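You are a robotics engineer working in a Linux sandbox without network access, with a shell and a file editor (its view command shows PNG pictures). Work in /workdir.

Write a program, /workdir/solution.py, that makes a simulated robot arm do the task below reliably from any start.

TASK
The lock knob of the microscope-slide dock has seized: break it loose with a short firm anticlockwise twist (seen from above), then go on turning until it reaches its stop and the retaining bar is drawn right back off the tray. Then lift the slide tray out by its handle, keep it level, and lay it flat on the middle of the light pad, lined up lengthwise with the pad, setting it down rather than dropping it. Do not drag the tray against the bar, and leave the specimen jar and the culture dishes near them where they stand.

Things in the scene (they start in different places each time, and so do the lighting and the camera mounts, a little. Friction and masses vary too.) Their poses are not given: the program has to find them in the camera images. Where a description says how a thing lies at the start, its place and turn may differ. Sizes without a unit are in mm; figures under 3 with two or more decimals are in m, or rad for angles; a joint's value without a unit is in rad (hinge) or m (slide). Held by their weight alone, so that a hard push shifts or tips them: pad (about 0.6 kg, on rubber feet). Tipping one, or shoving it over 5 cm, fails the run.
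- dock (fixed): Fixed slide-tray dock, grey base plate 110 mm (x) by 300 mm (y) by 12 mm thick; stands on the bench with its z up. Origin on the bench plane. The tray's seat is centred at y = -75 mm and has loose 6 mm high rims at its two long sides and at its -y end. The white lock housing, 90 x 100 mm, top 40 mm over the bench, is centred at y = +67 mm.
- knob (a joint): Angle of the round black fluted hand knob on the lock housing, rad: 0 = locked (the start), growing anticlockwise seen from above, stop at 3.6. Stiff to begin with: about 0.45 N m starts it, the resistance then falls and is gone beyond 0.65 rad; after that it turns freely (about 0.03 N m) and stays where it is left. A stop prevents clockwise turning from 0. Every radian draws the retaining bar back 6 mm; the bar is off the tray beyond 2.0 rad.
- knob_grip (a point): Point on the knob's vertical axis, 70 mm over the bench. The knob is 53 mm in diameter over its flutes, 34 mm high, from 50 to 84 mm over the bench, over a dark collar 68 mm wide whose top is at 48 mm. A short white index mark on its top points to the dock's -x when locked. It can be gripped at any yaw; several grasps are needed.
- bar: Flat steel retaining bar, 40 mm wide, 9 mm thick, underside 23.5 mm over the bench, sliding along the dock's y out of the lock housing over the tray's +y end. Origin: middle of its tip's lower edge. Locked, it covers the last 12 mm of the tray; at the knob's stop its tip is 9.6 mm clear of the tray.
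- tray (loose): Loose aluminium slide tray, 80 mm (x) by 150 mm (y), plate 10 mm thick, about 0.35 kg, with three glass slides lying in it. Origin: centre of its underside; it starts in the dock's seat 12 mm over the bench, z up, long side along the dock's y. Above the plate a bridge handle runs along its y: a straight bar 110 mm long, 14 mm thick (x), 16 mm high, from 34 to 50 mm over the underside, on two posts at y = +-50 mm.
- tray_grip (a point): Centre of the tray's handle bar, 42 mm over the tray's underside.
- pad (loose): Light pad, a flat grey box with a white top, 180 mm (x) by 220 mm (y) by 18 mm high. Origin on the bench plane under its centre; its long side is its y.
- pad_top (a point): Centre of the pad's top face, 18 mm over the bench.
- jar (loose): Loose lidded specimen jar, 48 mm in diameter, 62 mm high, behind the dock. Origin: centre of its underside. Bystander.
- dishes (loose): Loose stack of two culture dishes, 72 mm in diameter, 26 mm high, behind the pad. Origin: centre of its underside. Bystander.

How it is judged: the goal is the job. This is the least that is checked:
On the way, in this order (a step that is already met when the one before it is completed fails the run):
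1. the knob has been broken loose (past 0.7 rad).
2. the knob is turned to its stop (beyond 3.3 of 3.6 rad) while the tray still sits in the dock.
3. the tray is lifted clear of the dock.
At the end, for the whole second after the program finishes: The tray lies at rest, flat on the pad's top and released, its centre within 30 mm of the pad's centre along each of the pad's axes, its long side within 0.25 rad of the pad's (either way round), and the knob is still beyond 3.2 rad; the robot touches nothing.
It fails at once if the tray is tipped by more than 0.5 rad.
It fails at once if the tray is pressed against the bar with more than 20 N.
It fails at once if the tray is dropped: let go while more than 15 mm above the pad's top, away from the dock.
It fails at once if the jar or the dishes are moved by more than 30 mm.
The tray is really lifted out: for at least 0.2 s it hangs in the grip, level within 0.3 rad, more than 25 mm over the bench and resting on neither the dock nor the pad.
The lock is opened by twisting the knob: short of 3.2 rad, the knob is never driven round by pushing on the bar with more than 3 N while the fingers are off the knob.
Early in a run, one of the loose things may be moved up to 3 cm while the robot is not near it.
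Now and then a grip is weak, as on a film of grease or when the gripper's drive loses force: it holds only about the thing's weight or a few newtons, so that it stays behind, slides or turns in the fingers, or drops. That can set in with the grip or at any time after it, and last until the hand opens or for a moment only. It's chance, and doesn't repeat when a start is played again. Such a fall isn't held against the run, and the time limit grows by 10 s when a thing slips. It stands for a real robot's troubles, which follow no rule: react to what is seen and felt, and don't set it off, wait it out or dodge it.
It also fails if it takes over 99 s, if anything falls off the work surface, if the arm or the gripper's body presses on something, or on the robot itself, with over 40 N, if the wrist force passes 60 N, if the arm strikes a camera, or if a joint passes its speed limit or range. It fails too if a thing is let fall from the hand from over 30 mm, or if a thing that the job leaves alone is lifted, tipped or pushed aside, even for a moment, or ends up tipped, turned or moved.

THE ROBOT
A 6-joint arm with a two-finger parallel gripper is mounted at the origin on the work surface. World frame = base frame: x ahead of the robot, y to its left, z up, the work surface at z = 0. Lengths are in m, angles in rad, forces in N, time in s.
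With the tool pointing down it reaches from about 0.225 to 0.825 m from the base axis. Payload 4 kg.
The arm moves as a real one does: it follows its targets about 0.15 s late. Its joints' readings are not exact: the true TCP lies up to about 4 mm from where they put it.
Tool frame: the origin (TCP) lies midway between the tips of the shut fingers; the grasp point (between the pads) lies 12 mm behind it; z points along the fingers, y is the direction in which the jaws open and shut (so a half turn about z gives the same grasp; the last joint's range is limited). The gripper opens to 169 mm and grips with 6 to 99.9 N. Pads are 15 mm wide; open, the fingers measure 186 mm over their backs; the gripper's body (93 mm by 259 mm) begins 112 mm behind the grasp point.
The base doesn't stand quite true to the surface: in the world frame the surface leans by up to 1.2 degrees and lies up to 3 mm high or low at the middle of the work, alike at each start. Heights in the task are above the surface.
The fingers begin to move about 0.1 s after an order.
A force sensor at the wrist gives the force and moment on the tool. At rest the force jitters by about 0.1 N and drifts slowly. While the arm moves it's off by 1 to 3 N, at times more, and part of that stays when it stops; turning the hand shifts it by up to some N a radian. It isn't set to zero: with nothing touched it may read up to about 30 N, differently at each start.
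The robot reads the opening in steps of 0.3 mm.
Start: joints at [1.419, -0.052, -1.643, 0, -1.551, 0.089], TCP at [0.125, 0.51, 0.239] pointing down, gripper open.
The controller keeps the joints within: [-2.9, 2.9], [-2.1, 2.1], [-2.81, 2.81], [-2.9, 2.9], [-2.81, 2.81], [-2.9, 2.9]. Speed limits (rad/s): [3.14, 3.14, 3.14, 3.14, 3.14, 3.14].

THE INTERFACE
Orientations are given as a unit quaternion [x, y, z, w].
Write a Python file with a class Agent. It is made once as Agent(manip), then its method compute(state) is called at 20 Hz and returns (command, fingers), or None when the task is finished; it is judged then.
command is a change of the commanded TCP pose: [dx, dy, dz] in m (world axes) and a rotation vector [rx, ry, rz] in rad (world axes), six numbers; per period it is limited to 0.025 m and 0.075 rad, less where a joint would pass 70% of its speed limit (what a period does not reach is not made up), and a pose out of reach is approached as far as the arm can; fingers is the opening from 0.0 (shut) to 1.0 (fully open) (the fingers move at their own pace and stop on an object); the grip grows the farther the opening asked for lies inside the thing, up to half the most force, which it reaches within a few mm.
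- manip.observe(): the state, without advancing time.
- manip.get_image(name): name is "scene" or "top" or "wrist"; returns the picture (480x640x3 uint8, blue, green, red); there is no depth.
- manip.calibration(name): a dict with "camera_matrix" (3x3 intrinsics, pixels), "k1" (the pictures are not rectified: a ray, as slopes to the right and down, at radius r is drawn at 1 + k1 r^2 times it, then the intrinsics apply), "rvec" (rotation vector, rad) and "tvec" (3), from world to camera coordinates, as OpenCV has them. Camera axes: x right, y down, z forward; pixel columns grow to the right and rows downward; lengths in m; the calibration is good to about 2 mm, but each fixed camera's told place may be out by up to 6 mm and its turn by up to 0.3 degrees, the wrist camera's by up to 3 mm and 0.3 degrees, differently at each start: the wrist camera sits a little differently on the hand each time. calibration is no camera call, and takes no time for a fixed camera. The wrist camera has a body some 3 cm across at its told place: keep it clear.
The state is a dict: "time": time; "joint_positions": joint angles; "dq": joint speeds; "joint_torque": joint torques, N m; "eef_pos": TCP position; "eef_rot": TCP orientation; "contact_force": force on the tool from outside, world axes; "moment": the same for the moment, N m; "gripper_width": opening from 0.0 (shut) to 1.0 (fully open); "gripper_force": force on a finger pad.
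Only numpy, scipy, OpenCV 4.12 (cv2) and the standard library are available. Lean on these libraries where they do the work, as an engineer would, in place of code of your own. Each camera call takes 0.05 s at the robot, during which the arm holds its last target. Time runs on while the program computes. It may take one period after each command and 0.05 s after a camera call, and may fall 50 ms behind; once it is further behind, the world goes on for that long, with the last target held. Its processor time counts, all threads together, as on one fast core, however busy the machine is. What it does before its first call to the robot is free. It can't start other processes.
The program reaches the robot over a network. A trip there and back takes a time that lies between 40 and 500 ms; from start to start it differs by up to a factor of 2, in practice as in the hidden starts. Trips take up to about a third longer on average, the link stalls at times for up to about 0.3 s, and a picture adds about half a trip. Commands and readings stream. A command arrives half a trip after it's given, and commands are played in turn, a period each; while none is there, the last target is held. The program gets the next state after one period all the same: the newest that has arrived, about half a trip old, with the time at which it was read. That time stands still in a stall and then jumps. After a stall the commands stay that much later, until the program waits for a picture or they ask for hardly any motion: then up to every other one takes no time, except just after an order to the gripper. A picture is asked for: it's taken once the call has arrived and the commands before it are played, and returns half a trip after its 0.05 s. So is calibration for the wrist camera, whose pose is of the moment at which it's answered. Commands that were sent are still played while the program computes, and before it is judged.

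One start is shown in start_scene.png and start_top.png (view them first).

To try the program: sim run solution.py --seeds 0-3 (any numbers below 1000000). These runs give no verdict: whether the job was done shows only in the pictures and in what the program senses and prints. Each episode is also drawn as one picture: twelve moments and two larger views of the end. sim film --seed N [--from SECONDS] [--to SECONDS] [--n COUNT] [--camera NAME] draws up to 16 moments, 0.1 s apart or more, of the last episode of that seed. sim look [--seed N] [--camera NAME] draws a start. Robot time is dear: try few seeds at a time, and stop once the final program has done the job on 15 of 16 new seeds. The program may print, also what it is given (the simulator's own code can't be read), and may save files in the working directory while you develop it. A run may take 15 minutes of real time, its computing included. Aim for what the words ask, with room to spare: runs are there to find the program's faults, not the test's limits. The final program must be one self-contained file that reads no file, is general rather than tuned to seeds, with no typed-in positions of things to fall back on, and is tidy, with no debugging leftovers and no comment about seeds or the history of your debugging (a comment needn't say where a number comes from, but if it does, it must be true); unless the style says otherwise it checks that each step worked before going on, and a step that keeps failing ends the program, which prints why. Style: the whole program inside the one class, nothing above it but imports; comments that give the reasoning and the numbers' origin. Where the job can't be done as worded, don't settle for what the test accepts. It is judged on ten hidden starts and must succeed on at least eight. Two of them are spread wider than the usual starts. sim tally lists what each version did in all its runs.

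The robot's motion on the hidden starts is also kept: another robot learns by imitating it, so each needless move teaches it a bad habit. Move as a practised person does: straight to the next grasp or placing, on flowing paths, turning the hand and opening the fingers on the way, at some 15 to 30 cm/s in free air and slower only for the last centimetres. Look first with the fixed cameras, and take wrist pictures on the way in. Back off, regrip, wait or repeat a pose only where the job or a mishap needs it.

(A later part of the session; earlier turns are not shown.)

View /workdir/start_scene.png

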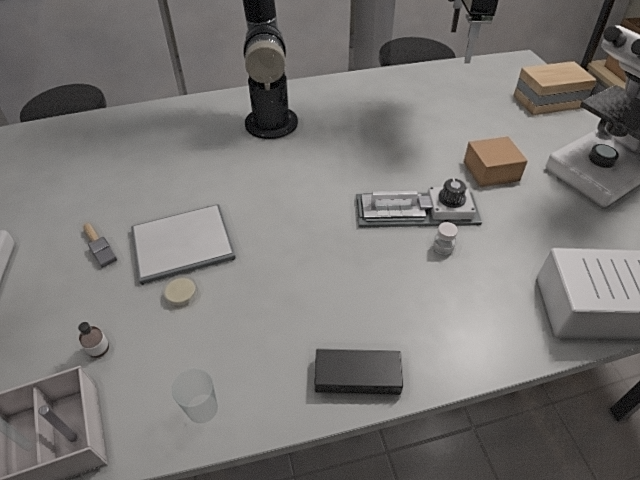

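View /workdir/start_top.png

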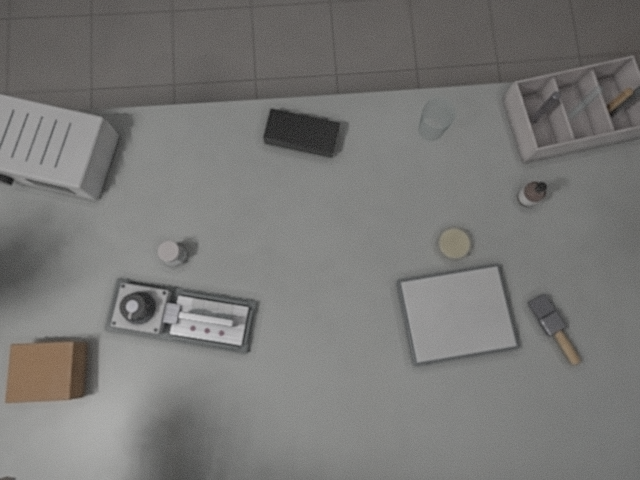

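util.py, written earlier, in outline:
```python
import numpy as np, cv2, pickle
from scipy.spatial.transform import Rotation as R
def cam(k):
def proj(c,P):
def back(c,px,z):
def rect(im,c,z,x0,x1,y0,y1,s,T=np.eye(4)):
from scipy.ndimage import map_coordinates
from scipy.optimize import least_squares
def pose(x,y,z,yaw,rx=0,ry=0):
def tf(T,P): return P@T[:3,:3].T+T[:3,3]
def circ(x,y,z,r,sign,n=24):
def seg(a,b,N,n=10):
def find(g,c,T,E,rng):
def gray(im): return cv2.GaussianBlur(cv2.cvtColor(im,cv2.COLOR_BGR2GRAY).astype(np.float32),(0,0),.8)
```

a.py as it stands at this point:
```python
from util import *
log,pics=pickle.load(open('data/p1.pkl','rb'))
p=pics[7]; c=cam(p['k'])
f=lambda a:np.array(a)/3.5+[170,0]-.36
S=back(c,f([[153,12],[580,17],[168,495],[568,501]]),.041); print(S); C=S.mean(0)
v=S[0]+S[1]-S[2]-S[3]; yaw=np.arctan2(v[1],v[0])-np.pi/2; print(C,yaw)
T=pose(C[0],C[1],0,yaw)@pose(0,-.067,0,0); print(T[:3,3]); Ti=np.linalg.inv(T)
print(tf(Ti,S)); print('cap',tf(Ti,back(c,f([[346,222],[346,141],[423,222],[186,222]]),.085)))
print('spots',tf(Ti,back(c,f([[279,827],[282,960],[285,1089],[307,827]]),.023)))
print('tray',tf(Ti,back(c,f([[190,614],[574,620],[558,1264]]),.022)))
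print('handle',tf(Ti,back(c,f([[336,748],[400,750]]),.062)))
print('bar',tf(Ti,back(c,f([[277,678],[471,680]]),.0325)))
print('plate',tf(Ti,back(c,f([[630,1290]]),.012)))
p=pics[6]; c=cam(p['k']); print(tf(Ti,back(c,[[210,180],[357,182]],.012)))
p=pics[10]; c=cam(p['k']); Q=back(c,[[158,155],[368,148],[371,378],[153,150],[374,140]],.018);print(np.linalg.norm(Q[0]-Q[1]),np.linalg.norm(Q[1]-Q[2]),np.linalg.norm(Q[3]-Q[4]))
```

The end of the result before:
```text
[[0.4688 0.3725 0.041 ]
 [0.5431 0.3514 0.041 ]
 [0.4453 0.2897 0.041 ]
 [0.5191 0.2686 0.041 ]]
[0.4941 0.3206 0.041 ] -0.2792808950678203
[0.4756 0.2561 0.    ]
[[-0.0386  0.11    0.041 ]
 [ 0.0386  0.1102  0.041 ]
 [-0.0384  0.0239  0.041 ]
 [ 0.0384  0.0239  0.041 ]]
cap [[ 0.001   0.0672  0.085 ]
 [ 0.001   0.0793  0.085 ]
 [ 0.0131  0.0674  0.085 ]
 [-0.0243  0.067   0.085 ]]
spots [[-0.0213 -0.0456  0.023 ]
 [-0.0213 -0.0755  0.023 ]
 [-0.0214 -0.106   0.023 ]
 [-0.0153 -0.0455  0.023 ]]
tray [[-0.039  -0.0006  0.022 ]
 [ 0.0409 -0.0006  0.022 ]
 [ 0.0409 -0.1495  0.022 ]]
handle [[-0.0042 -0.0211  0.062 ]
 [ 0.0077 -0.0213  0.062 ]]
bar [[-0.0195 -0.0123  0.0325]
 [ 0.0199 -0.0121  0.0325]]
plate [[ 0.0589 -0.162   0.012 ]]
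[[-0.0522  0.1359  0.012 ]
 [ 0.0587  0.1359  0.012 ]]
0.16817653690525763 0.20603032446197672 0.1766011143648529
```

```bash
cd /workdir; cat > ba.py <<'E'
from util import *
log,pics=pickle.load(open('data/p1.pkl','rb'))
V=[pics[i] for i in (2,3,4,5,6,7)]
def corr(p,h):
    c=cam(p['k']); dR=R.from_rotvec(h[3:]).as_matrix(); return dict(c,R=dR@c['R'],t=dR@c['t']+h[:3])
def model(m):
    sx,sy,sz,sr,cz,cr,px,py,pz,pr=m
    return np.vstack([circ(i*sx,.067+j*sy,sz,sr,1,12) for i in(-1,1) for j in(-1,1)]+[circ(0,.067,cz,cr,-1,36)]+[circ(px,-.075+j*py,pz,pr,1,16) for j in(-1,0,1)])
m0=np.array([.038,.043,.041,.0035,.085,.012,-.022,.03,.023,.006])
x=np.r_[.4756,.2561,0,-.279,0,0,np.zeros(6),m0]; x0=x.copy()
G=[gray(p['im']) for p in V]
# per-view 2D alignment for data association
def assoc(g,c,T,E):
    best=None
    P=proj(c,tf(T,E[:,:3])); gx,gy=cv2.Sobel(g,-1,1,0),cv2.Sobel(g,-1,0,1); n=proj(c,tf(T,E[:,:3]+1e-3*E[:,6:]))-P; n/=np.linalg.norm(n,axis=1,keepdims=True)
    for dx in range(-14,15):
        for dy in range(-14,15):
            q=[P[:,1]+dy,P[:,0]+dx]; s=np.clip(map_coordinates(gx,q,order=0)*n[:,0]+map_coordinates(gy,q,order=0)*n[:,1],-60,60).sum()
            if best is None or s>best[0]: best=(s,dx,dy)
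    K=c['K'].copy(); K[:2,2]+=best[1:]; return dict(c,K=K)
for it in range(4):
    obs=[]
    for g,p in zip(G,V):
        c=corr(p,x[6:12]); T=pose(*x[:6]); E=model(x[12:])
        if it==0: c=assoc(g,c,T,E)
        q,n,m=find(g,c,T,E,3 if it<2 else 2); obs.append((q,n,m>5))
    def res(x):
        E=model(x[12:]); T=pose(*x[:6])
        return np.concatenate([((proj(corr(p,x[6:12]),tf(T,E[:,:3]))-q)*n).sum(1)[ok] for p,(q,n,ok) in zip(V,obs)]+[(x[6:9])/.002,x[9:12]/.003,(x[12:]-m0)/[.002,.002,.0001,.002,.002,.002,.002,.002,.002,.002]])
    r=least_squares(res,x,loss='cauchy',f_scale=.5,x_scale=1e-3); x=r.x
    print(np.median(abs(r.fun)),x[:6],x[6:12]*1e3,x[12:]*1e3)
print('sd',np.sqrt(np.diag(np.linalg.inv(r.jac.T@r.jac)))*.4*1e3)
pickle.dump(x,open('data/ba.pkl','wb'))
# fingers in tool frame w/ corrected camera
for i in (0,2,7,10):
    p=pics[i]; c=corr(p,x[6:12]); Tt=toolT(p['st']); w=p['st']['gripper_width']*.169/2; g=gray(p['im'])
    for s in(-1,1):
        for nm,E in(('tip',seg([-.005,s*w,-.001],[.005,s*w,-.001],[0,-s,0],8)),('long',seg([-.0075,s*w,-.005],[-.0075,s*w,-.06],[0,-s,0],8))):
            q,n,m=find(g,c,Tt,E,5); print(i,s,nm,((q-proj(c,tf(Tt,E[:,:3])))*n).sum(1).round(2),m.mean().round())
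p=pics[0]; c=corr(p,x[6:12]); Tt=toolT(p['st']); ct=dict(c,R=c['R']@Tt[:3,:3],t=c['R']@Tt[:3,3]+c['t'])
def ony(px,y):
    u=cv2.undistortPoints(np.array(px,float).reshape(-1,1,2),ct['K'],np.array([ct['k1'],0,0,0])).reshape(-1,2)
    d=np.c_[u,np.ones(len(u))]@ct['R']; C=-ct['R'].T@ct['t']; return C+d*((y-C[1])/d[:,1:2])
print(ony(np.array([[441,76],[454,215],[176,600],[150,410]])/6-.5+[120,270],-.0845)*1e3)
print(ony(np.array([[124,72],[110,212],[500,580],[540,400]])/6-.5+[480,270],.0845)*1e3)
p=pics[10]; c=corr(p,x[6:12]); g=gray(p['im'])
def rectE(a,b,z,sg,n=15): return np.vstack([seg([s*a,-.85*b,z],[s*a,.85*b,z],[s*sg,0,0],n) for s in(-1,1)]+[seg([-.85*a,s*b,z],[.85*a,s*b,z],[0,s*sg,0],n) for s in(-1,1)])
Q=back(c,[[158,155],[371,378],[368,148]],.018); v=Q[2]-Q[1]; y=np.r_[(Q[0]+Q[1])[:2]/2,np.arctan2(v[1],v[0])-np.pi/2,.085,.105]
T0=pose(*x[:6]); zz=lambda a,b:x[2]-((a-x[0])*T0[0,2]+(b-x[1])*T0[1,2])
for it in range(3):
    q,n,m=find(g,c,pose(y[0],y[1],zz(*y[:2]),y[2],*x[4:6]),rectE(y[3],y[4],.018,-1),5)
    y=least_squares(lambda y:(((proj(c,tf(pose(y[0],y[1],zz(*y[:2]),y[2],*x[4:6]),rectE(y[3],y[4],.018,-1)[:,:3]))-q)*n).sum(1))[m>8],y,loss='cauchy',f_scale=.5).x
print(y,zz(*y[:2]))
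E
python3 ba.py
```

```text
0.2107273372433373 [ 0.4766  0.2567  0.0034 -0.2932  0.0048  0.0081] [ -0.0591   0.6885   0.101    0.0553   0.3026 -14.9869] [ 37.8951  42.8269  41.0002   3.9484  85.4003  11.8945 -21.3244  30.0446  21.3621   6.0765]
0.21401884184276795 [ 0.4766  0.2567  0.0033 -0.2932  0.0047  0.0085] [ -0.0458   0.7145   0.1014   0.1109   0.2531 -15.1235] [ 37.8999  42.8435  41.0002   4.0102  85.3951  11.9096 -21.3271  30.0674  21.295    6.0887]
0.22277982987021477 [ 0.4766  0.2567  0.0034 -0.293   0.0047  0.0085] [ -0.0483   0.7      0.1015   0.0607   0.2455 -15.0866] [ 37.903   42.8368  41.0002   4.0094  85.3863  11.9084 -21.3427  30.0644  21.2888   6.0866]
0.2199181798366971 [ 0.4766  0.2567  0.0034 -0.293   0.0047  0.0085] [ -0.0455   0.7031   0.1018   0.0711   0.2354 -15.0879] [ 37.9031  42.8375  41.0003   4.0104  85.3849  11.9086 -21.3447  30.0656  21.2866   6.0866]
sd [0.086  0.0771 0.8492 0.7501 0.982  1.0999 0.1645 0.2674 0.8066 0.5731 0.5478 0.4702 0.0394 0.0403 0.04   0.0258 0.1809 0.0253 0.125  0.0736 0.3371 0.0374]
0 -1 tip [-0.76 -0.46 -0.46 -0.46 -0.24 -0.46 -0.4  -0.36] 25.0
0 -1 long [-1.64 -1.65 -1.79 -1.73 -2.   -1.95 -2.02 -1.91] 33.0
0 1 tip [-2.02 -2.45 -2.32 -2.2  -2.25 -2.42 -2.45 -2.92] 29.0
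0 1 long [-0.41 -0.5  -0.5  -0.43 -0.62 -0.48 -0.95 -0.65] 23.0
2 -1 tip [-0.43 -0.32 -5.25 -5.05 -4.07 -3.01 -1.75 -0.92] 21.0
2 -1 long [-0.7  -0.52 -0.56 -0.57 -0.58 -0.51 -0.89 -4.65] 18.0
2 1 tip [-1.44 -1.35 -5.25 -5.25 -3.07 -1.05 -1.41 -2.13] 15.0
2 1 long [-3.6  -4.23 -4.42 -2.51 -4.16 -4.73 -3.19 -4.09] 19.0
7 -1 tip [-2.12 -1.87 -1.51 -1.04 -0.66 -0.51  0.35  0.29] 20.0
7 -1 long [-2.71 -2.88 -2.74 -2.69 -2.88 -2.97 -2.04 -0.77] 31.0
7 1 tip [-1.37 -1.68 -2.53 -2.44 -1.26 -1.19 -2.78 -2.93] 28.0
7 1 long [-2.41 -2.31 -2.   -3.59 -2.05 -3.75 -4.35 -3.88] 25.0
10 -1 tip [-2.49 -2.24 -1.51 -1.11 -1.02 -0.62 -0.08  0.02] 26.0
10 -1 long [-3.19 -3.46 -3.46 -3.28 -3.54 -3.46 -2.54 -0.72] 30.0
10 1 tip [-0.94 -1.1  -5.25 -1.92 -1.45 -1.3  -1.33 -2.7 ] 19.0
10 1 long [-2.35 -1.83 -2.07 -3.27 -1.68 -3.55 -3.99 -2.3 ] 24.0
[[  7.6321 -84.5     -1.6099]
 [ -6.048  -84.5     -1.6949]
 [ -6.1413 -84.5    -69.7037]
 [  8.0575 -84.5    -69.6737]]
[[  6.3206  84.5     -4.3535]
 [ -7.4433  84.5     -4.2859]
 [ -6.7566  84.5    -71.5451]
 [  7.3365  84.5    -72.8636]]
[ 0.4615 -0.0778  0.1344  0.0825  0.1021] 0.001902144068068302
```

```bash
cd /workdir; (cat pbase.py; cat <<'E'
class Agent(Base):
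    name='p2'
    def run(s):
        K=np.array([.4960,.3208,.003]); dy=-.285; Z=np.array([0,0,1.]); y0=-1.9
        s.f=.48
        yield from s.go(K+Z*.11,y0); s.pic()
        yield from s.go(K+Z*.058,y0,v=.12); yield from s.wait(8); s.pic()
        s.f=.26; yield from s.wait(14); s.pic()
        ex=np.array([np.cos(y0),np.sin(y0),0]); ey=np.array([np.sin(y0),-np.cos(y0),0])
        for d in (ey*.001,ey*0,ex*.001,ex*0):
            yield from s.go(K+Z*.058+d,y0); yield from s.wait(8)
        yield from s.go(K+Z*.058,y0+3.45,w=1.4)
        yield from s.go(K+Z*.058,y0+3.7,w=.25); yield from s.wait(6); s.pic()
        s.f=.45; yield from s.wait(8)
        yield from s.go(K+Z*.11,y0+3.6)
        T=K+.142*np.array([np.sin(dy),-np.cos(dy),0]); s.f=.3
        yield from s.go(T+Z*.10,dy+1.571); s.pic()
        yield from s.go(T+Z*.042,dy+1.571,v=.12); yield from s.wait(6); s.pic()
        s.f=.03; yield from s.wait(14); s.pic()
        yield from s.go(T+Z*.10,dy+1.571,v=.12); yield from s.wait(6); s.pic()
        P=np.array([.4615,-.0778,.002])
        yield from s.go(P+Z*.10,.13+1.571); yield from s.wait(6); s.pic()
        yield from s.go(P+Z*.055,.13+1.571,v=.12)
        yield from s.go(P+Z*.046,.13+1.571,v=.012);yield from s.wait(6)
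        s.f=.3; yield from s.wait(8)
        yield from s.go(P+Z*.11,.13+1.571); yield from s.wait(4); s.pic(); s.pic('top'); s.pic('scene')
E
) > probe2.py; sim run probe2.py --seeds 0
cat > pl.py <<'E'
from util import *
import sys
def plot(series,t,name='m3.png',W=1500,H=190):
    out=[]
    for nm,Y in series:
        Y=np.array(Y,float).reshape(len(t),-1); im=np.full((H,W,3),255,np.uint8); lo,hi=Y.min(),Y.max(); hi+=1e-9
        X=((t-t[0])/(t[-1]-t[0])*(W-1))
        for s in np.arange(np.ceil(t[0]),t[-1]):
            x=int((s-t[0])/(t[-1]-t[0])*(W-1)); cv2.line(im,(x,0),(x,H),(225,225,225)); cv2.putText(im,'%d'%s,(x,H-3),0,.35,(0,0,0))
        if lo<0<hi: y=int((hi/(hi-lo))*(H-20)+5); cv2.line(im,(0,y),(W,y),(180,180,180))
        for j in range(Y.shape[1]):
            cv2.polylines(im,[np.c_[X,(hi-Y[:,j])/(hi-lo)*(H-20)+5].astype(np.int32)],False,[(0,0,220),(0,150,0),(220,0,0),(0,0,0)][j],1,cv2.LINE_AA)
        cv2.putText(im,f'{nm} [{lo:.3f},{hi:.3f}]',(5,14),0,.5,(0,0,0)); im[-1]=0; out.append(im)
    cv2.imwrite(name,np.vstack(out))
def show(log,t0=0,t1=999,name='m3.png'):
    log=[l for l in log if t0<=l['time']<=t1]
    A=lambda k:np.array([l[k] for l in log]); t=A('time'); Rt=R.from_quat(A('eef_rot')); M=Rt.as_matrix(); yaw=np.unwrap(np.arctan2(M[:,1,0],M[:,0,0]))
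    F=Rt.inv().apply(A('contact_force')); Mo=Rt.inv().apply(A('moment')); v=np.linalg.norm(np.diff(A('eef_pos'),axis=0),axis=1)/np.maximum(np.diff(t),.02)
    plot([('Ftool',F-F[0]),('Mtool',Mo-Mo[0]),('yaw',np.c_[yaw,A('yaw')]),('z',np.c_[A('eef_pos')[:,2],A('p')[:,2]]),('err mm',np.clip((A('eef_pos')-A('p'))*1e3,-4,4)),('speed',np.r_[0,v]),('width,gf/100',np.c_[A('gripper_width'),A('gripper_force')/100])],t,name)
E
cat > a.py <<'E'
from pl import *
log,pics=pickle.load(open('data/p2.pkl','rb'))
I=[p['im'] for p in pics]; print(len(I))
cv2.imwrite('m.png',np.vstack([np.hstack([I[i] for i in r]) for r in ((0,2),(3,4),(6,7))]))
cv2.imwrite('m2.png',np.vstack([np.hstack([I[i] for i in r]) for r in ((8,9),(10,11))]))
show(log,4)
for p in pics:
    M=R.from_quat(p['st']['eef_rot']).as_matrix()
    print(p['c'],round(p['t0'],2),round(p['st']['time'],2),(p['st']['eef_pos']-p['p'])*1e3,round(np.arctan2(M[1,0],M[0,0])-p['yaw'],4),M[:2,2],M.T@p['st']['contact_force'],M.T@p['st']['moment'],round(p['st']['gripper_width']*169,1),p['st']['gripper_force'])
E
python3 a.py
```

View /workdir/m.png

View /workdir/m2.png

View /workdir/m3.png

```text
seed 0: ran (30.93 s)
  peaks (forces smoothed over 0.04 s; joint_speed as a share of its limit): {'wrist_N': 14.4, 'joint_speed': 0.43}
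seed 0 drawn, picture: /workdir/pics/film_4_0.png
1 run
12
wrist 3.98 4.26 [ 1.5253 -0.4173  1.3937] 0.001 [-0.0034 -0.0002] [ 7.1686 -3.1082 12.2524] [-0.0334  0.1964  0.0629] 81.0 0.0
wrist 5.6 5.88 [ 2.1806 -0.0974  1.49  ] -0.0016 [-0.0033  0.0007] [ 7.1887 -2.8035 12.2058] [-0.0384  0.203   0.062 ] 81.0 0.0
wrist 6.72 6.99 [1.0401 0.1381 1.2435] -0.001 [-0.0059  0.0011] [7.4071 0.5326 6.5841] [-0.8582  0.3446  0.0495] 51.5 49.91972029209137
wrist 15.33 15.62 [ 0.7143 -0.3157  1.1989] -0.0239 [-0.0032  0.0032] [ 9.9678 -2.013   1.77  ] [1.364  1.0727 2.8185] 51.5 49.94746506214142
wrist 17.61 17.93 [2.9814 1.0385 1.9725] 0.003 [ 0.003  -0.0012] [ 8.0266  1.7673 12.1272] [-0.1442  0.1797  0.0777] 50.7 0.0
wrist 19.27 19.54 [ 2.2624 -0.2164  1.4702] -0.0017 [ 0.0038 -0.0002] [ 8.1105  1.7788 12.0925] [-0.1493  0.258   0.0737] 50.7 0.0
wrist 20.4 20.68 [ 2.2121 -0.0452  1.3128] 0.0006 [0.0037 0.0004] [8.1991 2.5033 9.9486] [-0.1285  0.2529  0.0823] 13.7 49.954091906547546
wrist 22.02 22.31 [ 1.9113 -0.1428  1.081 ] -0.0018 [ 0.0029 -0.    ] [ 8.3205  1.7719 15.4785] [-0.1343  0.249   0.0817] 13.7 49.89605247974396
wrist 24.51 24.78 [1.9957 0.8361 1.3496] 0.0012 [0.0029 0.0009] [ 7.3751  1.3078 15.3121] [-0.133   0.2408  0.0656] 13.7 49.895798563957214
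wrist 28.39 28.87 [ 1.8948 -0.2276  0.9647] -0.0017 [0.0027 0.0012] [ 7.485   1.9843 12.255 ] [-0.1606  0.2333  0.0743] 50.7 0.0
top 29.02 29.29 [ 2.0888 -0.2527  1.2865] -0.0017 [0.0033 0.0011] [ 7.1374  2.0166 12.3862] [-0.16    0.2438  0.0683] 50.7 0.0
scene 29.29 29.57 [ 2.1236 -0.2432  1.3231] -0.0017 [0.0033 0.0011] [ 7.1708  1.8802 12.3669] [-0.1719  0.2252  0.0697] 50.7 0.0
```

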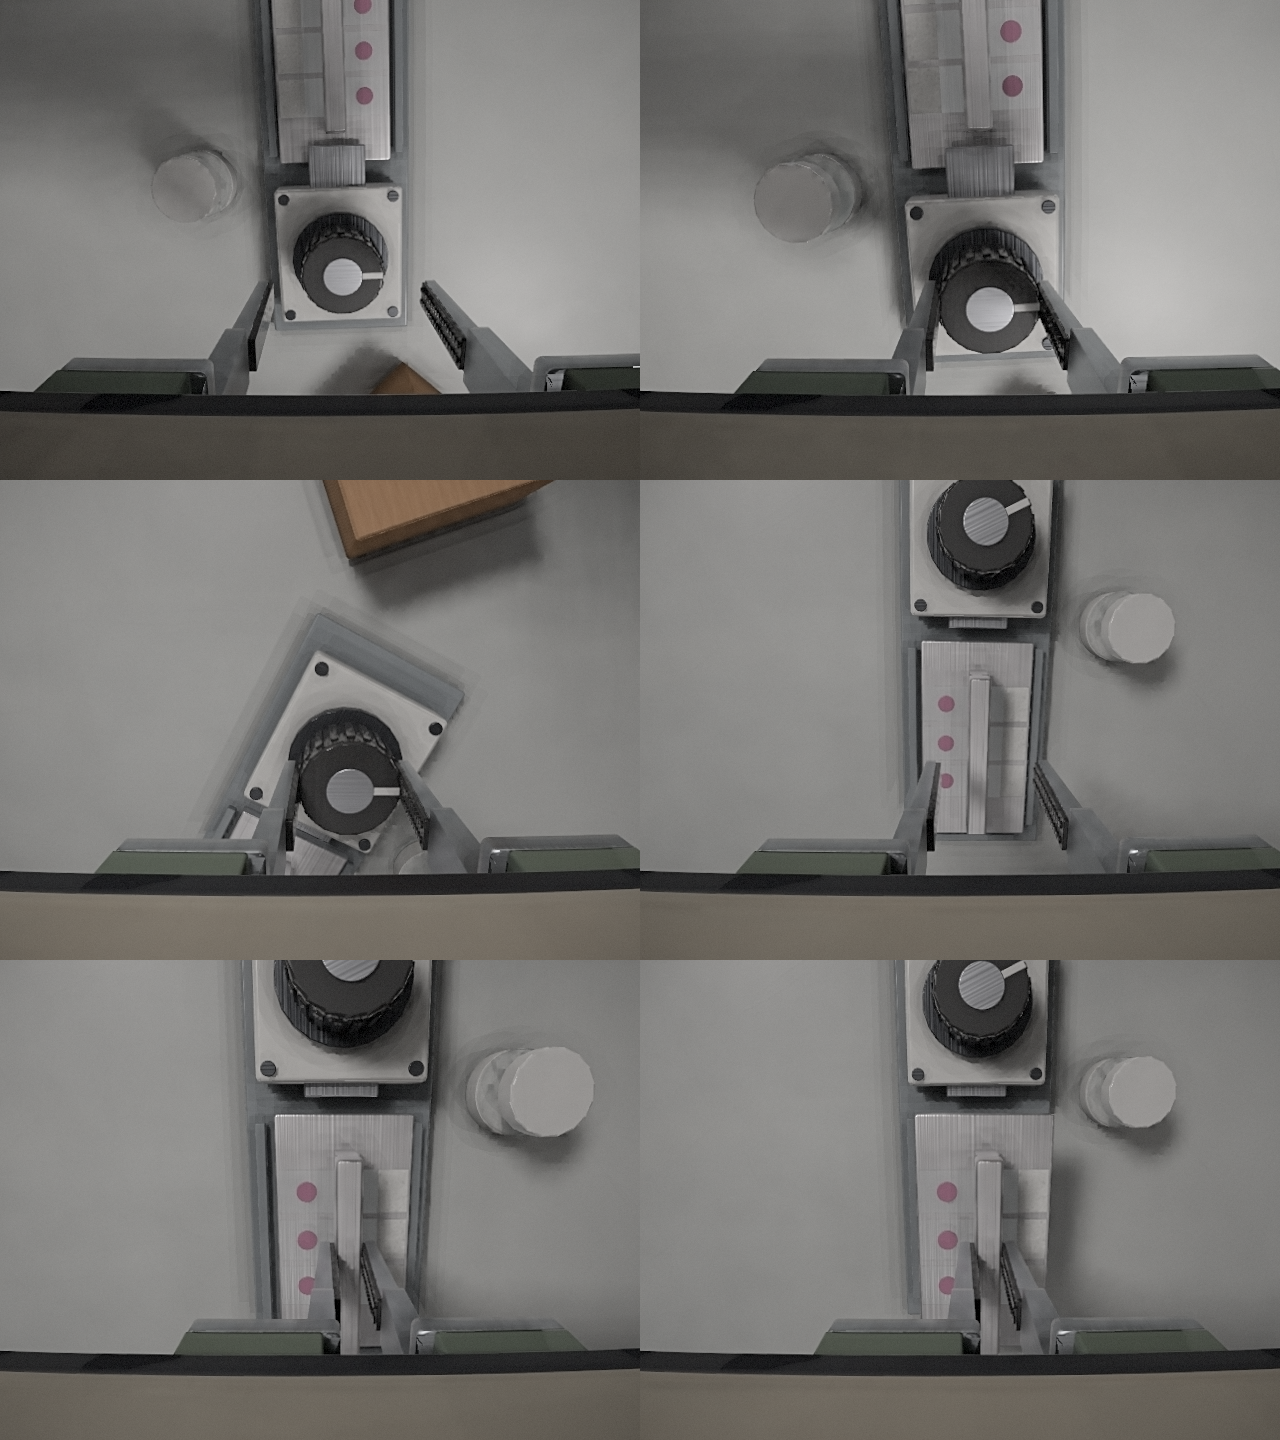

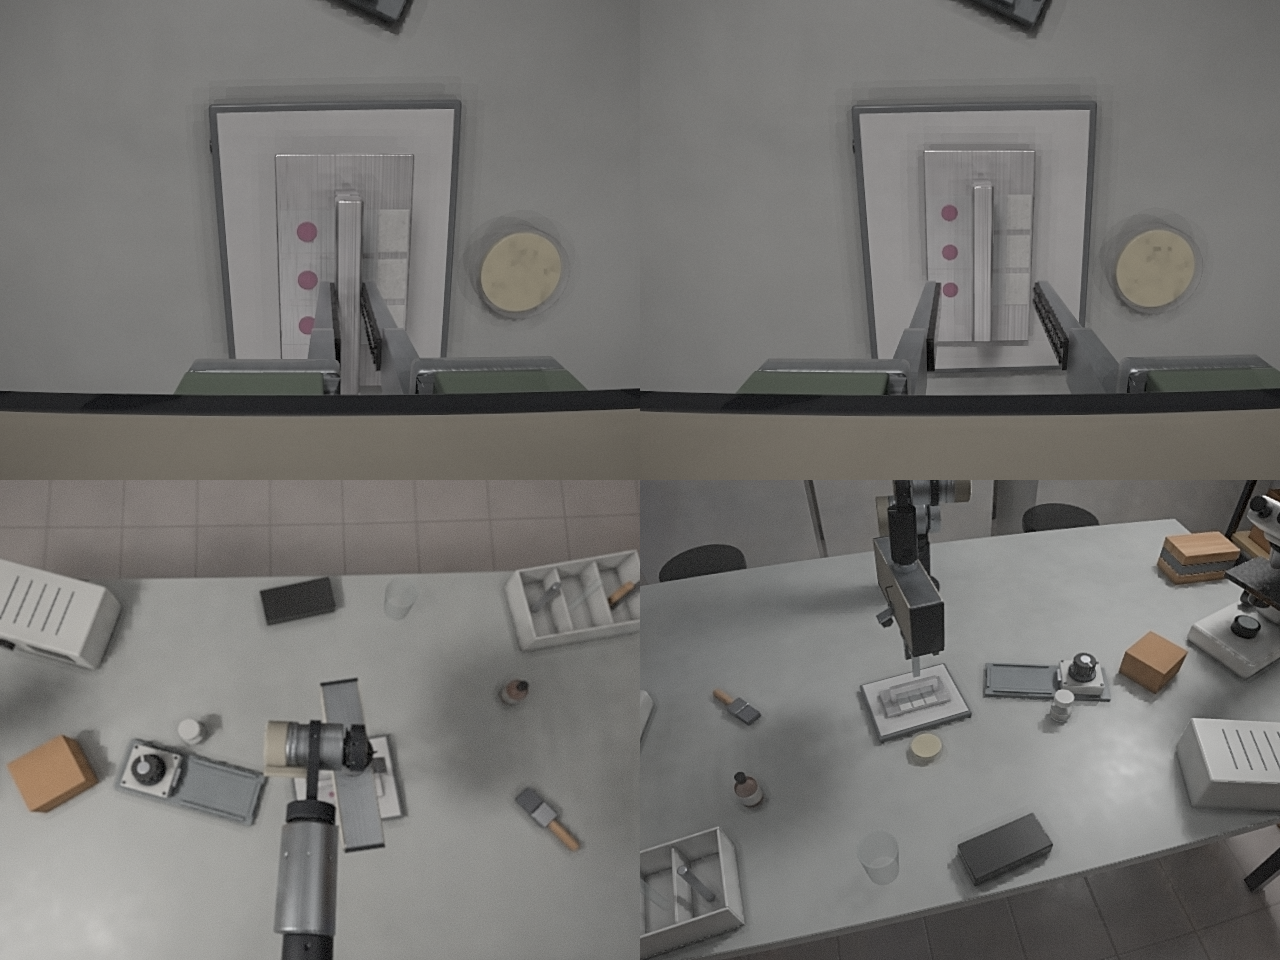

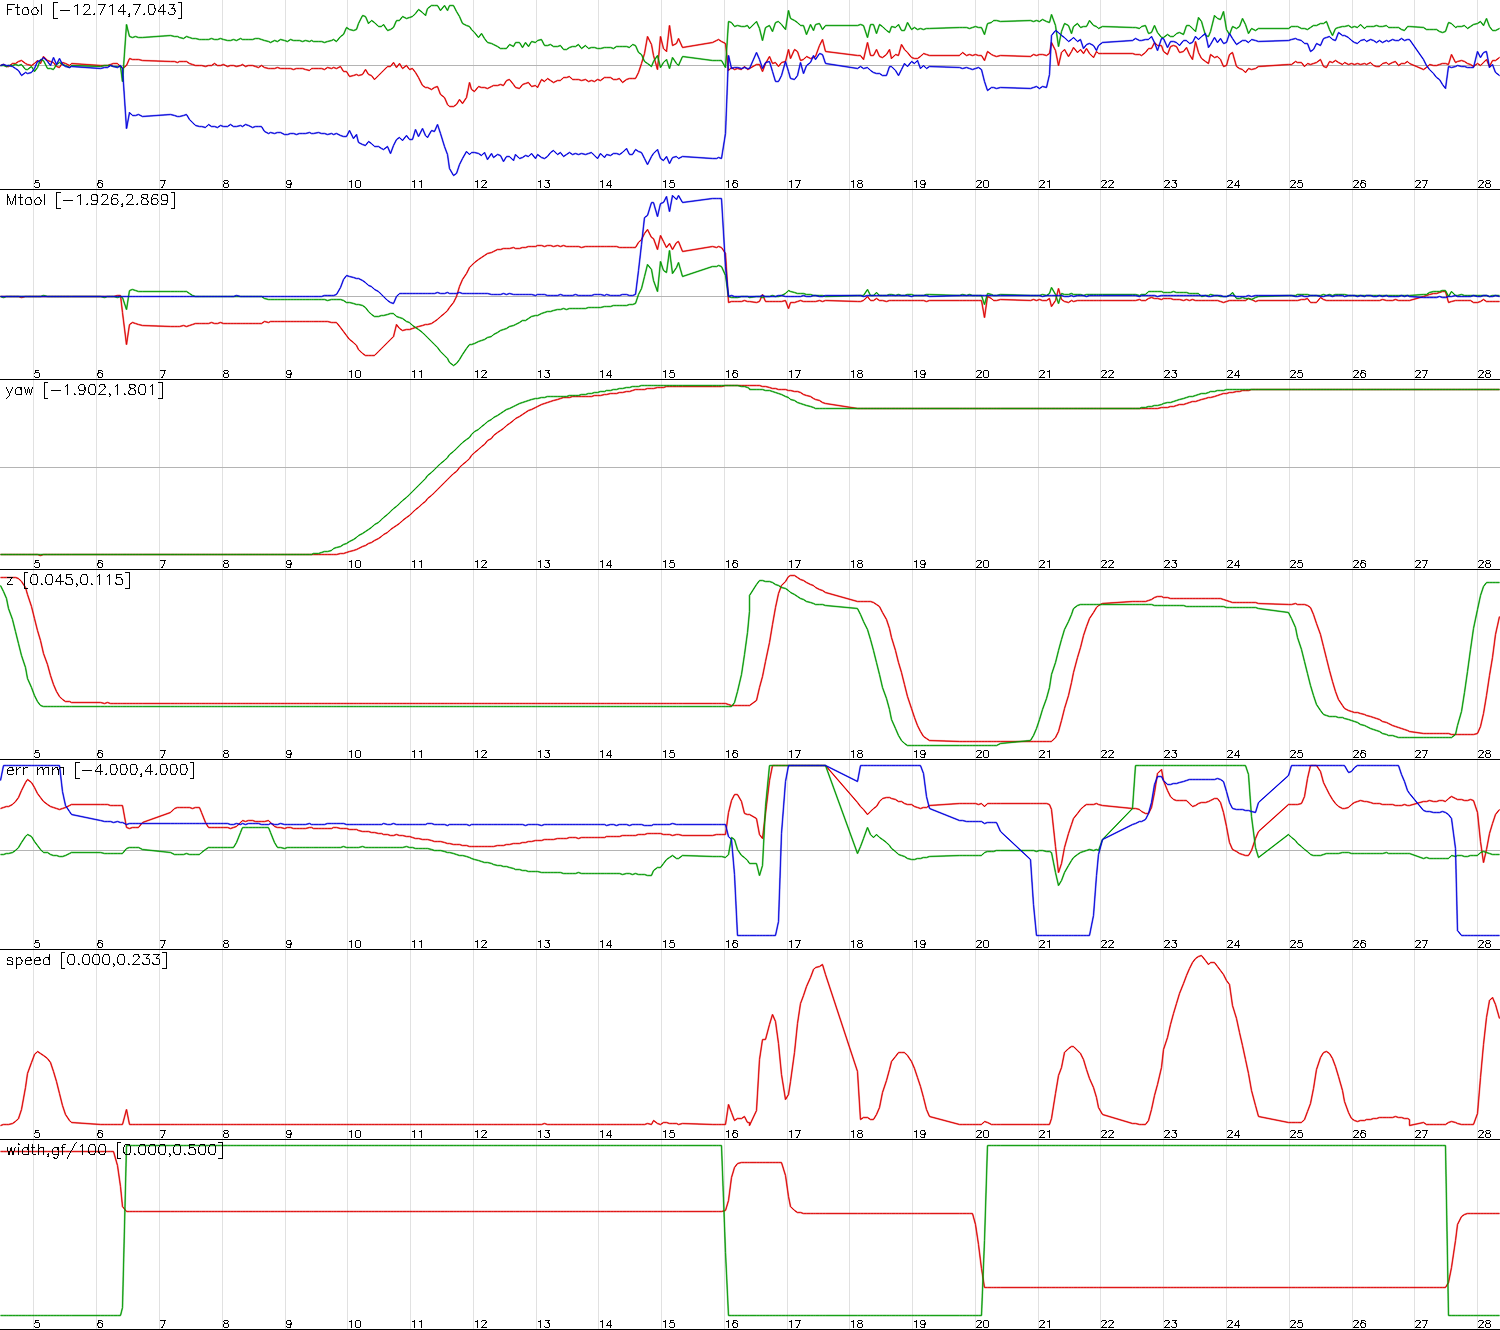

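```bash
cd /workdir; cat > a.py <<'E'
from pl import *
log,pics=pickle.load(open('data/p2.pkl','rb'))
for l in log:
    t=l['time']
    if t<.7 or 6.1<t<6.7 or 9.5<t<11 or 14.2<t<15 or 26.2<t<27.7:
        M=R.from_quat(l['eef_rot']).as_matrix()
        print('%.2f'%t,l['eef_pos']*1e3,'cz %.1f'%(l['p'][2]*1e3),'yaw %.3f cmd %.3f'%(np.arctan2(M[1,0],M[0,0])+1.9,l['yaw']+1.9),l['contact_force'].round(1),'Mz %.3f'%l['moment'][2],'w %.1f f %.2f gf %.0f'%(l['gripper_width']*169,l['f'],l['gripper_force']))
E
python3 a.py
```

```text
0.00 [123.0552 510.0332 237.1873] cz 237.1 yaw 3.232 cmd 3.230 [  3.8   7.3 -12.2] Mz -0.080 w 168.9 f 0.48 gf 0
0.00 [123.0552 510.0332 237.1873] cz 237.0 yaw 3.232 cmd 3.227 [  3.8   7.3 -12.2] Mz -0.080 w 168.9 f 0.48 gf 0
0.03 [123.0601 510.0352 237.1905] cz 236.8 yaw 3.232 cmd 3.221 [  3.9   7.4 -12.2] Mz -0.095 w 168.9 f 0.48 gf 0
0.07 [123.033  510.0233 237.1751] cz 236.4 yaw 3.232 cmd 3.212 [  3.8   7.3 -12.3] Mz -0.080 w 168.9 f 0.48 gf 0
0.12 [123.0336 510.0154 237.1799] cz 236.0 yaw 3.232 cmd 3.201 [  3.8   7.3 -12.2] Mz -0.082 w 168.9 f 0.48 gf 0
0.17 [123.097  510.0137 237.2362] cz 235.5 yaw 3.231 cmd 3.188 [  3.6   7.6 -12.2] Mz -0.071 w 168.9 f 0.48 gf 0
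0.23 [123.5897 509.9522 237.4941] cz 234.9 yaw 3.230 cmd 3.172 [  3.3   7.3 -12.4] Mz -0.082 w 162.0 f 0.48 gf 0
0.28 [124.1507 509.8688 237.7689] cz 234.2 yaw 3.227 cmd 3.154 [  4.    6.8 -12.2] Mz -0.085 w 151.5 f 0.48 gf 0
0.33 [124.5653 509.7914 237.972 ] cz 233.4 yaw 3.224 cmd 3.134 [  3.3   7.4 -12. ] Mz -0.078 w 141.7 f 0.48 gf 0
0.38 [125.5675 509.4318 238.1617] cz 232.6 yaw 3.217 cmd 3.112 [  3.1   7.6 -11.6] Mz -0.069 w 127.2 f 0.48 gf 0
0.43 [126.8032 508.7645 237.9531] cz 231.6 yaw 3.207 cmd 3.087 [  3.5   7.1 -11.8] Mz -0.080 w 114.5 f 0.48 gf 0
0.47 [128.0556 508.1813 237.5726] cz 230.6 yaw 3.197 cmd 3.060 [  4.1   7.1 -12.5] Mz -0.080 w 104.2 f 0.48 gf 0
0.53 [130.0117 507.251  236.9287] cz 229.5 yaw 3.182 cmd 3.030 [  3.6   7.8 -13. ] Mz -0.091 w 90.0 f 0.48 gf 0
0.58 [131.9412 506.2914 236.2558] cz 228.3 yaw 3.166 cmd 2.999 [  3.    7.6 -12.7] Mz -0.087 w 84.2 f 0.48 gf 0
0.62 [133.7882 505.3904 235.661 ] cz 227.0 yaw 3.151 cmd 2.966 [  3.5   7.6 -12.5] Mz -0.079 w 82.3 f 0.48 gf 0
0.68 [136.2563 504.1751 234.825 ] cz 225.6 yaw 3.131 cmd 2.930 [  3.4   7.6 -11.9] Mz -0.086 w 81.5 f 0.48 gf 0
6.12 [498.1414 320.6486  62.3548] cz 61.0 yaw -0.002 cmd 0.000 [  0.3  -7.6 -12.3] Mz -0.055 w 81.0 f 0.26 gf 0
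6.17 [498.1314 320.6521  62.3632] cz 61.0 yaw -0.002 cmd 0.000 [  0.3  -7.6 -12.3] Mz -0.066 w 81.0 f 0.26 gf 0
6.22 [498.0955 320.6502  62.322 ] cz 61.0 yaw -0.002 cmd 0.000 [  0.2  -7.6 -12.4] Mz -0.060 w 81.0 f 0.26 gf 0
6.27 [498.0945 320.6246  62.3169] cz 61.0 yaw -0.002 cmd 0.000 [  0.3  -7.7 -12.3] Mz -0.056 w 81.0 f 0.26 gf 0
6.33 [498.1129 320.6447  62.3472] cz 61.0 yaw -0.002 cmd 0.000 [  0.3  -7.7 -12.2] Mz -0.057 w 74.1 f 0.26 gf 0
6.38 [498.1068 320.6263  62.3111] cz 61.0 yaw -0.002 cmd 0.000 [  0.4  -7.5 -12.4] Mz -0.059 w 63.6 f 0.26 gf 0
6.42 [498.0713 320.6522  62.3155] cz 61.0 yaw -0.002 cmd 0.000 [  2.2  -7.8 -12.1] Mz -0.066 w 53.8 f 0.26 gf 2
6.47 [497.0497 320.8775  62.2135] cz 61.0 yaw -0.001 cmd 0.000 [-4.3 -6.  -5.2] Mz -0.051 w 51.5 f 0.26 gf 50
6.53 [497.0304 320.928   62.2335] cz 61.0 yaw -0.001 cmd 0.000 [-3.2 -7.1 -7. ] Mz -0.049 w 51.5 f 0.26 gf 50
6.58 [497.0356 320.925   62.2387] cz 61.0 yaw -0.001 cmd 0.000 [-3.  -7.1 -6.6] Mz -0.066 w 51.5 f 0.26 gf 50
6.62 [497.0433 320.9354  62.2447] cz 61.0 yaw -0.001 cmd 0.000 [-3.2 -7.  -6.7] Mz -0.056 w 51.5 f 0.26 gf 50
6.67 [497.0497 320.9101  62.2385] cz 61.0 yaw -0.001 cmd 0.000 [-3.  -7.1 -6.8] Mz -0.052 w 51.5 f 0.26 gf 50
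9.53 [497.0349 320.8978  62.2145] cz 61.0 yaw -0.001 cmd 0.033 [-2.2 -6.3 -4.6] Mz -0.048 w 51.5 f 0.26 gf 50
9.57 [497.0286 320.9051  62.2101] cz 61.0 yaw -0.001 cmd 0.048 [-2.3 -6.2 -4.6] Mz -0.072 w 51.5 f 0.26 gf 50
9.63 [497.0336 320.903   62.2203] cz 61.0 yaw -0.001 cmd 0.065 [-2.2 -6.2 -4.5] Mz -0.086 w 51.5 f 0.26 gf 50
9.68 [497.0313 320.9268  62.2325] cz 61.0 yaw 0.002 cmd 0.084 [-2.2 -6.4 -4.5] Mz -0.083 w 51.5 f 0.26 gf 50
9.73 [497.0259 320.9241  62.2244] cz 61.0 yaw 0.006 cmd 0.107 [-2.4 -6.3 -4.6] Mz -0.097 w 51.5 f 0.26 gf 50
9.78 [497.0381 320.9026  62.2334] cz 61.0 yaw 0.011 cmd 0.131 [-2.4 -6.3 -4.4] Mz -0.085 w 51.5 f 0.26 gf 50
9.82 [497.0462 320.9241  62.2436] cz 61.0 yaw 0.019 cmd 0.158 [-2.1 -6.4 -4.5] Mz -0.101 w 51.5 f 0.26 gf 50
9.88 [497.0184 320.9152  62.2282] cz 61.0 yaw 0.031 cmd 0.188 [-2.7 -6.4 -4.3] Mz -0.303 w 51.5 f 0.26 gf 50
9.93 [497.0004 320.9439  62.2362] cz 61.0 yaw 0.041 cmd 0.220 [-2.7 -5.9 -4.2] Mz -0.526 w 51.5 f 0.26 gf 50
9.97 [496.9938 320.9373  62.2057] cz 61.0 yaw 0.056 cmd 0.254 [-3.3 -5.6 -4.2] Mz -0.639 w 51.5 f 0.26 gf 50
10.03 [496.9671 320.9139  62.1997] cz 61.0 yaw 0.074 cmd 0.291 [-2.9 -5.2 -4.9] Mz -0.625 w 51.5 f 0.26 gf 50
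10.08 [496.9655 320.934   62.2162] cz 61.0 yaw 0.099 cmd 0.329 [-2.7 -5.3 -3.9] Mz -0.604 w 51.5 f 0.26 gf 50
10.13 [496.9464 320.9403  62.1921] cz 61.0 yaw 0.123 cmd 0.370 [-2.7 -5.5 -4.4] Mz -0.567 w 51.5 f 0.26 gf 50
10.18 [496.923  320.9312  62.2052] cz 61.0 yaw 0.145 cmd 0.413 [-3.2 -5.4 -3.5] Mz -0.558 w 51.5 f 0.26 gf 50
10.23 [496.878  320.9485  62.193 ] cz 61.0 yaw 0.179 cmd 0.458 [-4.  -5.4 -3.2] Mz -0.511 w 51.5 f 0.26 gf 50
10.28 [496.8929 320.9316  62.2095] cz 61.0 yaw 0.205 cmd 0.505 [-3.7 -6.2 -3.2] Mz -0.458 w 51.5 f 0.26 gf 50
10.33 [496.8633 320.9263  62.2146] cz 61.0 yaw 0.244 cmd 0.554 [-2.7 -5.7 -3.6] Mz -0.378 w 51.5 f 0.26 gf 50
10.38 [496.8408 320.9262  62.2031] cz 61.0 yaw 0.274 cmd 0.605 [-2.9 -5.8 -3.4] Mz -0.341 w 51.5 f 0.26 gf 50
10.43 [496.8177 320.9162  62.2139] cz 61.0 yaw 0.312 cmd 0.657 [-2.4 -5.4 -3. ] Mz -0.260 w 51.5 f 0.26 gf 50
10.48 [496.7843 320.9103  62.2141] cz 61.0 yaw 0.360 cmd 0.711 [-1.6 -5.9 -3. ] Mz -0.199 w 51.5 f 0.26 gf 50
10.53 [496.7562 320.933   62.2123] cz 61.0 yaw 0.402 cmd 0.767 [-1.3 -6.3 -2.8] Mz -0.111 w 51.5 f 0.26 gf 50
10.57 [496.7389 320.9244  62.2338] cz 61.0 yaw 0.440 cmd 0.824 [-1.4 -6.6 -2.7] Mz -0.055 w 51.5 f 0.26 gf 50
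10.62 [496.7297 320.917   62.2087] cz 61.0 yaw 0.492 cmd 0.882 [-0.3 -7.  -3.1] Mz 0.060 w 51.5 f 0.26 gf 50
10.68 [496.6788 320.9139  62.1964] cz 61.0 yaw 0.548 cmd 0.942 [ 0.1 -7.1 -2.2] Mz 0.105 w 51.5 f 0.26 gf 50
10.73 [496.6986 320.9245  62.2364] cz 61.0 yaw 0.598 cmd 1.003 [ 0.3 -7.5 -3.2] Mz 0.131 w 51.5 f 0.26 gf 50
10.78 [496.7178 320.934   62.2235] cz 61.0 yaw 0.644 cmd 1.065 [-0.3 -7.2 -3.9] Mz -0.067 w 51.5 f 0.26 gf 50
10.82 [496.6945 320.9348  62.2222] cz 61.0 yaw 0.687 cmd 1.128 [ 0.1 -7.7 -4.1] Mz -0.131 w 51.5 f 0.26 gf 50
10.88 [496.6863 320.9412  62.2118] cz 61.0 yaw 0.742 cmd 1.192 [-0.1 -7.3 -3.8] Mz -0.135 w 51.5 f 0.26 gf 50
10.93 [496.6436 320.9435  62.2155] cz 61.0 yaw 0.807 cmd 1.257 [ 0.7 -7.4 -4.3] Mz -0.139 w 51.5 f 0.26 gf 50
10.97 [496.6261 320.9121  62.2163] cz 61.0 yaw 0.855 cmd 1.322 [ 0.8 -7.1 -3.8] Mz -0.151 w 51.5 f 0.26 gf 50
14.23 [496.6325 319.6748  62.1849] cz 61.0 yaw 3.515 cmd 3.598 [-0.9  5.4 -2.2] Mz -0.100 w 51.5 f 0.26 gf 50
14.28 [496.6263 319.689   62.1716] cz 61.0 yaw 3.525 cmd 3.609 [-0.8  5.4 -2.3] Mz -0.095 w 51.5 f 0.26 gf 50
14.33 [496.6416 319.6837  62.1771] cz 61.0 yaw 3.536 cmd 3.620 [-0.9  5.4 -2.1] Mz -0.099 w 51.5 f 0.26 gf 50
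14.38 [496.668  319.6677  62.1861] cz 61.0 yaw 3.547 cmd 3.631 [-0.9  5.  -2.3] Mz -0.102 w 51.5 f 0.26 gf 50
14.43 [496.6681 319.679   62.1924] cz 61.0 yaw 3.558 cmd 3.641 [-1.   5.3 -2.8] Mz -0.104 w 51.5 f 0.26 gf 50
14.48 [496.6644 319.672   62.171 ] cz 61.0 yaw 3.569 cmd 3.650 [-1.2  5.4 -2.2] Mz -0.094 w 51.5 f 0.26 gf 50
14.53 [496.6844 319.6651  62.1913] cz 61.0 yaw 3.581 cmd 3.659 [-0.9  5.5 -2.1] Mz -0.091 w 51.5 f 0.26 gf 50
14.58 [496.6942 319.6709  62.2014] cz 61.0 yaw 3.592 cmd 3.667 [-1.1  5.4 -2.7] Mz -0.103 w 51.5 f 0.26 gf 50
14.63 [496.7173 319.6542  62.195 ] cz 61.0 yaw 3.600 cmd 3.675 [-2.   6.  -2.4] Mz -0.789 w 51.5 f 0.26 gf 50
14.68 [496.7245 319.6674  62.2042] cz 61.0 yaw 3.603 cmd 3.681 [-2.4  7.  -2.4] Mz -1.524 w 51.5 f 0.26 gf 50
14.72 [496.7171 319.6247  62.1629] cz 61.0 yaw 3.608 cmd 3.687 [-3.3  8.1 -1.6] Mz -2.301 w 51.5 f 0.26 gf 50
14.78 [496.7863 319.6205  62.1744] cz 61.0 yaw 3.615 cmd 3.692 [-3.9  9.9 -1. ] Mz -2.356 w 51.5 f 0.26 gf 50
14.83 [496.7798 319.5992  62.1382] cz 61.0 yaw 3.624 cmd 3.695 [-4.2  9.  -1.9] Mz -2.698 w 51.5 f 0.26 gf 50
14.88 [496.7894 319.8341  62.1892] cz 61.0 yaw 3.632 cmd 3.698 [-3.6  7.7 -2.2] Mz -2.697 w 51.5 f 0.26 gf 50
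14.93 [496.7652 319.9751  62.1905] cz 61.0 yaw 3.642 cmd 3.699 [-2.7  6.2 -2.6] Mz -2.326 w 51.5 f 0.26 gf 50
14.97 [496.7912 319.9907  62.186 ] cz 61.0 yaw 3.647 cmd 3.700 [-4.7  9.7 -1.7] Mz -2.690 w 51.5 f 0.26 gf 50
26.23 [463.7635 -77.9584  57.2947] cz 52.5 yaw 3.599 cmd 3.601 [  0.9   7.3 -15.2] Mz -0.075 w 13.7 f 0.03 gf 50
26.29 [463.7561 -77.9446  56.8267] cz 52.0 yaw 3.599 cmd 3.601 [  0.9   7.6 -15.5] Mz -0.073 w 13.7 f 0.03 gf 50
26.34 [463.7044 -77.9565  56.3566] cz 51.4 yaw 3.599 cmd 3.601 [  0.9   7.2 -15.4] Mz -0.065 w 13.7 f 0.03 gf 50
26.39 [463.7037 -77.9635  55.8964] cz 50.9 yaw 3.599 cmd 3.601 [  1.1   7.2 -15.1] Mz -0.065 w 13.7 f 0.03 gf 50
26.43 [463.6763 -77.9604  55.4551] cz 50.4 yaw 3.599 cmd 3.601 [  0.9   7.1 -15.4] Mz -0.074 w 13.7 f 0.03 gf 50
26.48 [463.6515 -77.9549  54.914 ] cz 49.9 yaw 3.599 cmd 3.601 [  1.    7.4 -15.1] Mz -0.070 w 13.7 f 0.03 gf 50
26.54 [463.6366 -77.9404  54.2901] cz 49.5 yaw 3.599 cmd 3.601 [  1.    7.6 -15.3] Mz -0.079 w 13.7 f 0.03 gf 50
26.58 [463.629  -77.9494  53.8466] cz 49.1 yaw 3.599 cmd 3.601 [  0.8   7.4 -15.3] Mz -0.065 w 13.7 f 0.03 gf 50
26.64 [463.6426 -77.946   53.2218] cz 48.8 yaw 3.599 cmd 3.601 [  0.8   7.6 -15.4] Mz -0.071 w 13.7 f 0.03 gf 50
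26.69 [463.6142 -77.9563  52.6728] cz 48.5 yaw 3.599 cmd 3.601 [  0.8   7.7 -15.4] Mz -0.068 w 13.7 f 0.03 gf 50
26.73 [463.6065 -77.9613  52.259 ] cz 48.3 yaw 3.599 cmd 3.601 [  0.8   7.3 -15.4] Mz -0.065 w 13.7 f 0.03 gf 50
26.79 [463.5979 -77.9599  51.6874] cz 48.1 yaw 3.599 cmd 3.601 [  0.6   7.5 -15.5] Mz -0.072 w 13.7 f 0.03 gf 50
26.84 [463.6248 -77.9461  51.2442] cz 48.0 yaw 3.599 cmd 3.601 [  0.5   7.3 -15.3] Mz -0.066 w 13.7 f 0.03 gf 50
26.89 [463.5819 -77.949   50.8114] cz 48.0 yaw 3.599 cmd 3.601 [  0.9   7.6 -15.5] Mz -0.074 w 13.7 f 0.03 gf 50
26.92 [463.6146 -77.9468  50.6401] cz 48.0 yaw 3.599 cmd 3.601 [  0.9   7.5 -15.5] Mz -0.067 w 13.7 f 0.03 gf 50
26.92 [463.6146 -77.9468  50.6401] cz 48.0 yaw 3.599 cmd 3.601 [  0.9   7.5 -15.5] Mz -0.067 w 13.7 f 0.03 gf 50
26.92 [463.6146 -77.9468  50.6401] cz 48.0 yaw 3.599 cmd 3.601 [  0.9   7.5 -15.5] Mz -0.067 w 13.7 f 0.03 gf 50
26.92 [463.6146 -77.9468  50.6401] cz 48.0 yaw 3.599 cmd 3.601 [  0.9   7.5 -15.5] Mz -0.067 w 13.7 f 0.03 gf 50
27.14 [463.7711 -78.1838  49.8543] cz 48.0 yaw 3.599 cmd 3.601 [  0.9   6.8 -13.1] Mz -0.042 w 13.7 f 0.03 gf 50
27.19 [463.7751 -78.1732  49.8024] cz 48.0 yaw 3.599 cmd 3.601 [  0.6   6.9 -12.4] Mz -0.038 w 13.7 f 0.03 gf 50
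27.24 [463.8096 -78.1794  49.8037] cz 48.0 yaw 3.599 cmd 3.601 [  0.6   7.3 -12. ] Mz -0.036 w 13.7 f 0.30 gf 50
27.29 [463.7669 -78.2047  49.7697] cz 48.0 yaw 3.599 cmd 3.601 [  0.6   7.2 -11.5] Mz -0.036 w 13.7 f 0.30 gf 50
27.34 [463.7931 -78.1956  49.7764] cz 48.0 yaw 3.599 cmd 3.601 [  0.6   7.2 -11. ] Mz -0.028 w 13.7 f 0.30 gf 50
27.39 [463.8105 -78.1979  49.7861] cz 48.0 yaw 3.599 cmd 3.601 [  0.4   7.3 -10.8] Mz -0.049 w 13.7 f 0.30 gf 50
27.44 [463.8267 -78.1927  49.7951] cz 48.0 yaw 3.599 cmd 3.601 [  0.2   7.3 -10.3] Mz -0.042 w 13.7 f 0.30 gf 50
27.49 [463.7928 -78.2059  49.7756] cz 48.0 yaw 3.599 cmd 3.601 [ 0.4  7.4 -9.8] Mz -0.035 w 13.7 f 0.30 gf 50
27.54 [463.9359 -78.1825  49.6541] cz 48.0 yaw 3.599 cmd 3.601 [  1.4   7.4 -12.3] Mz -0.060 w 16.4 f 0.30 gf 0
27.58 [464.0025 -78.0571  49.4854] cz 48.0 yaw 3.599 cmd 3.601 [  1.2   8.6 -12.3] Mz -0.063 w 23.7 f 0.30 gf 0
27.64 [463.9067 -78.1271  49.351 ] cz 49.3 yaw 3.599 cmd 3.601 [  0.8   7.5 -12.3] Mz -0.073 w 36.9 f 0.30 gf 0
27.68 [463.8805 -78.0792  49.2896] cz 53.1 yaw 3.599 cmd 3.601 [  0.9   7.7 -12.5] Mz -0.067 w 44.9 f 0.30 gf 0
```

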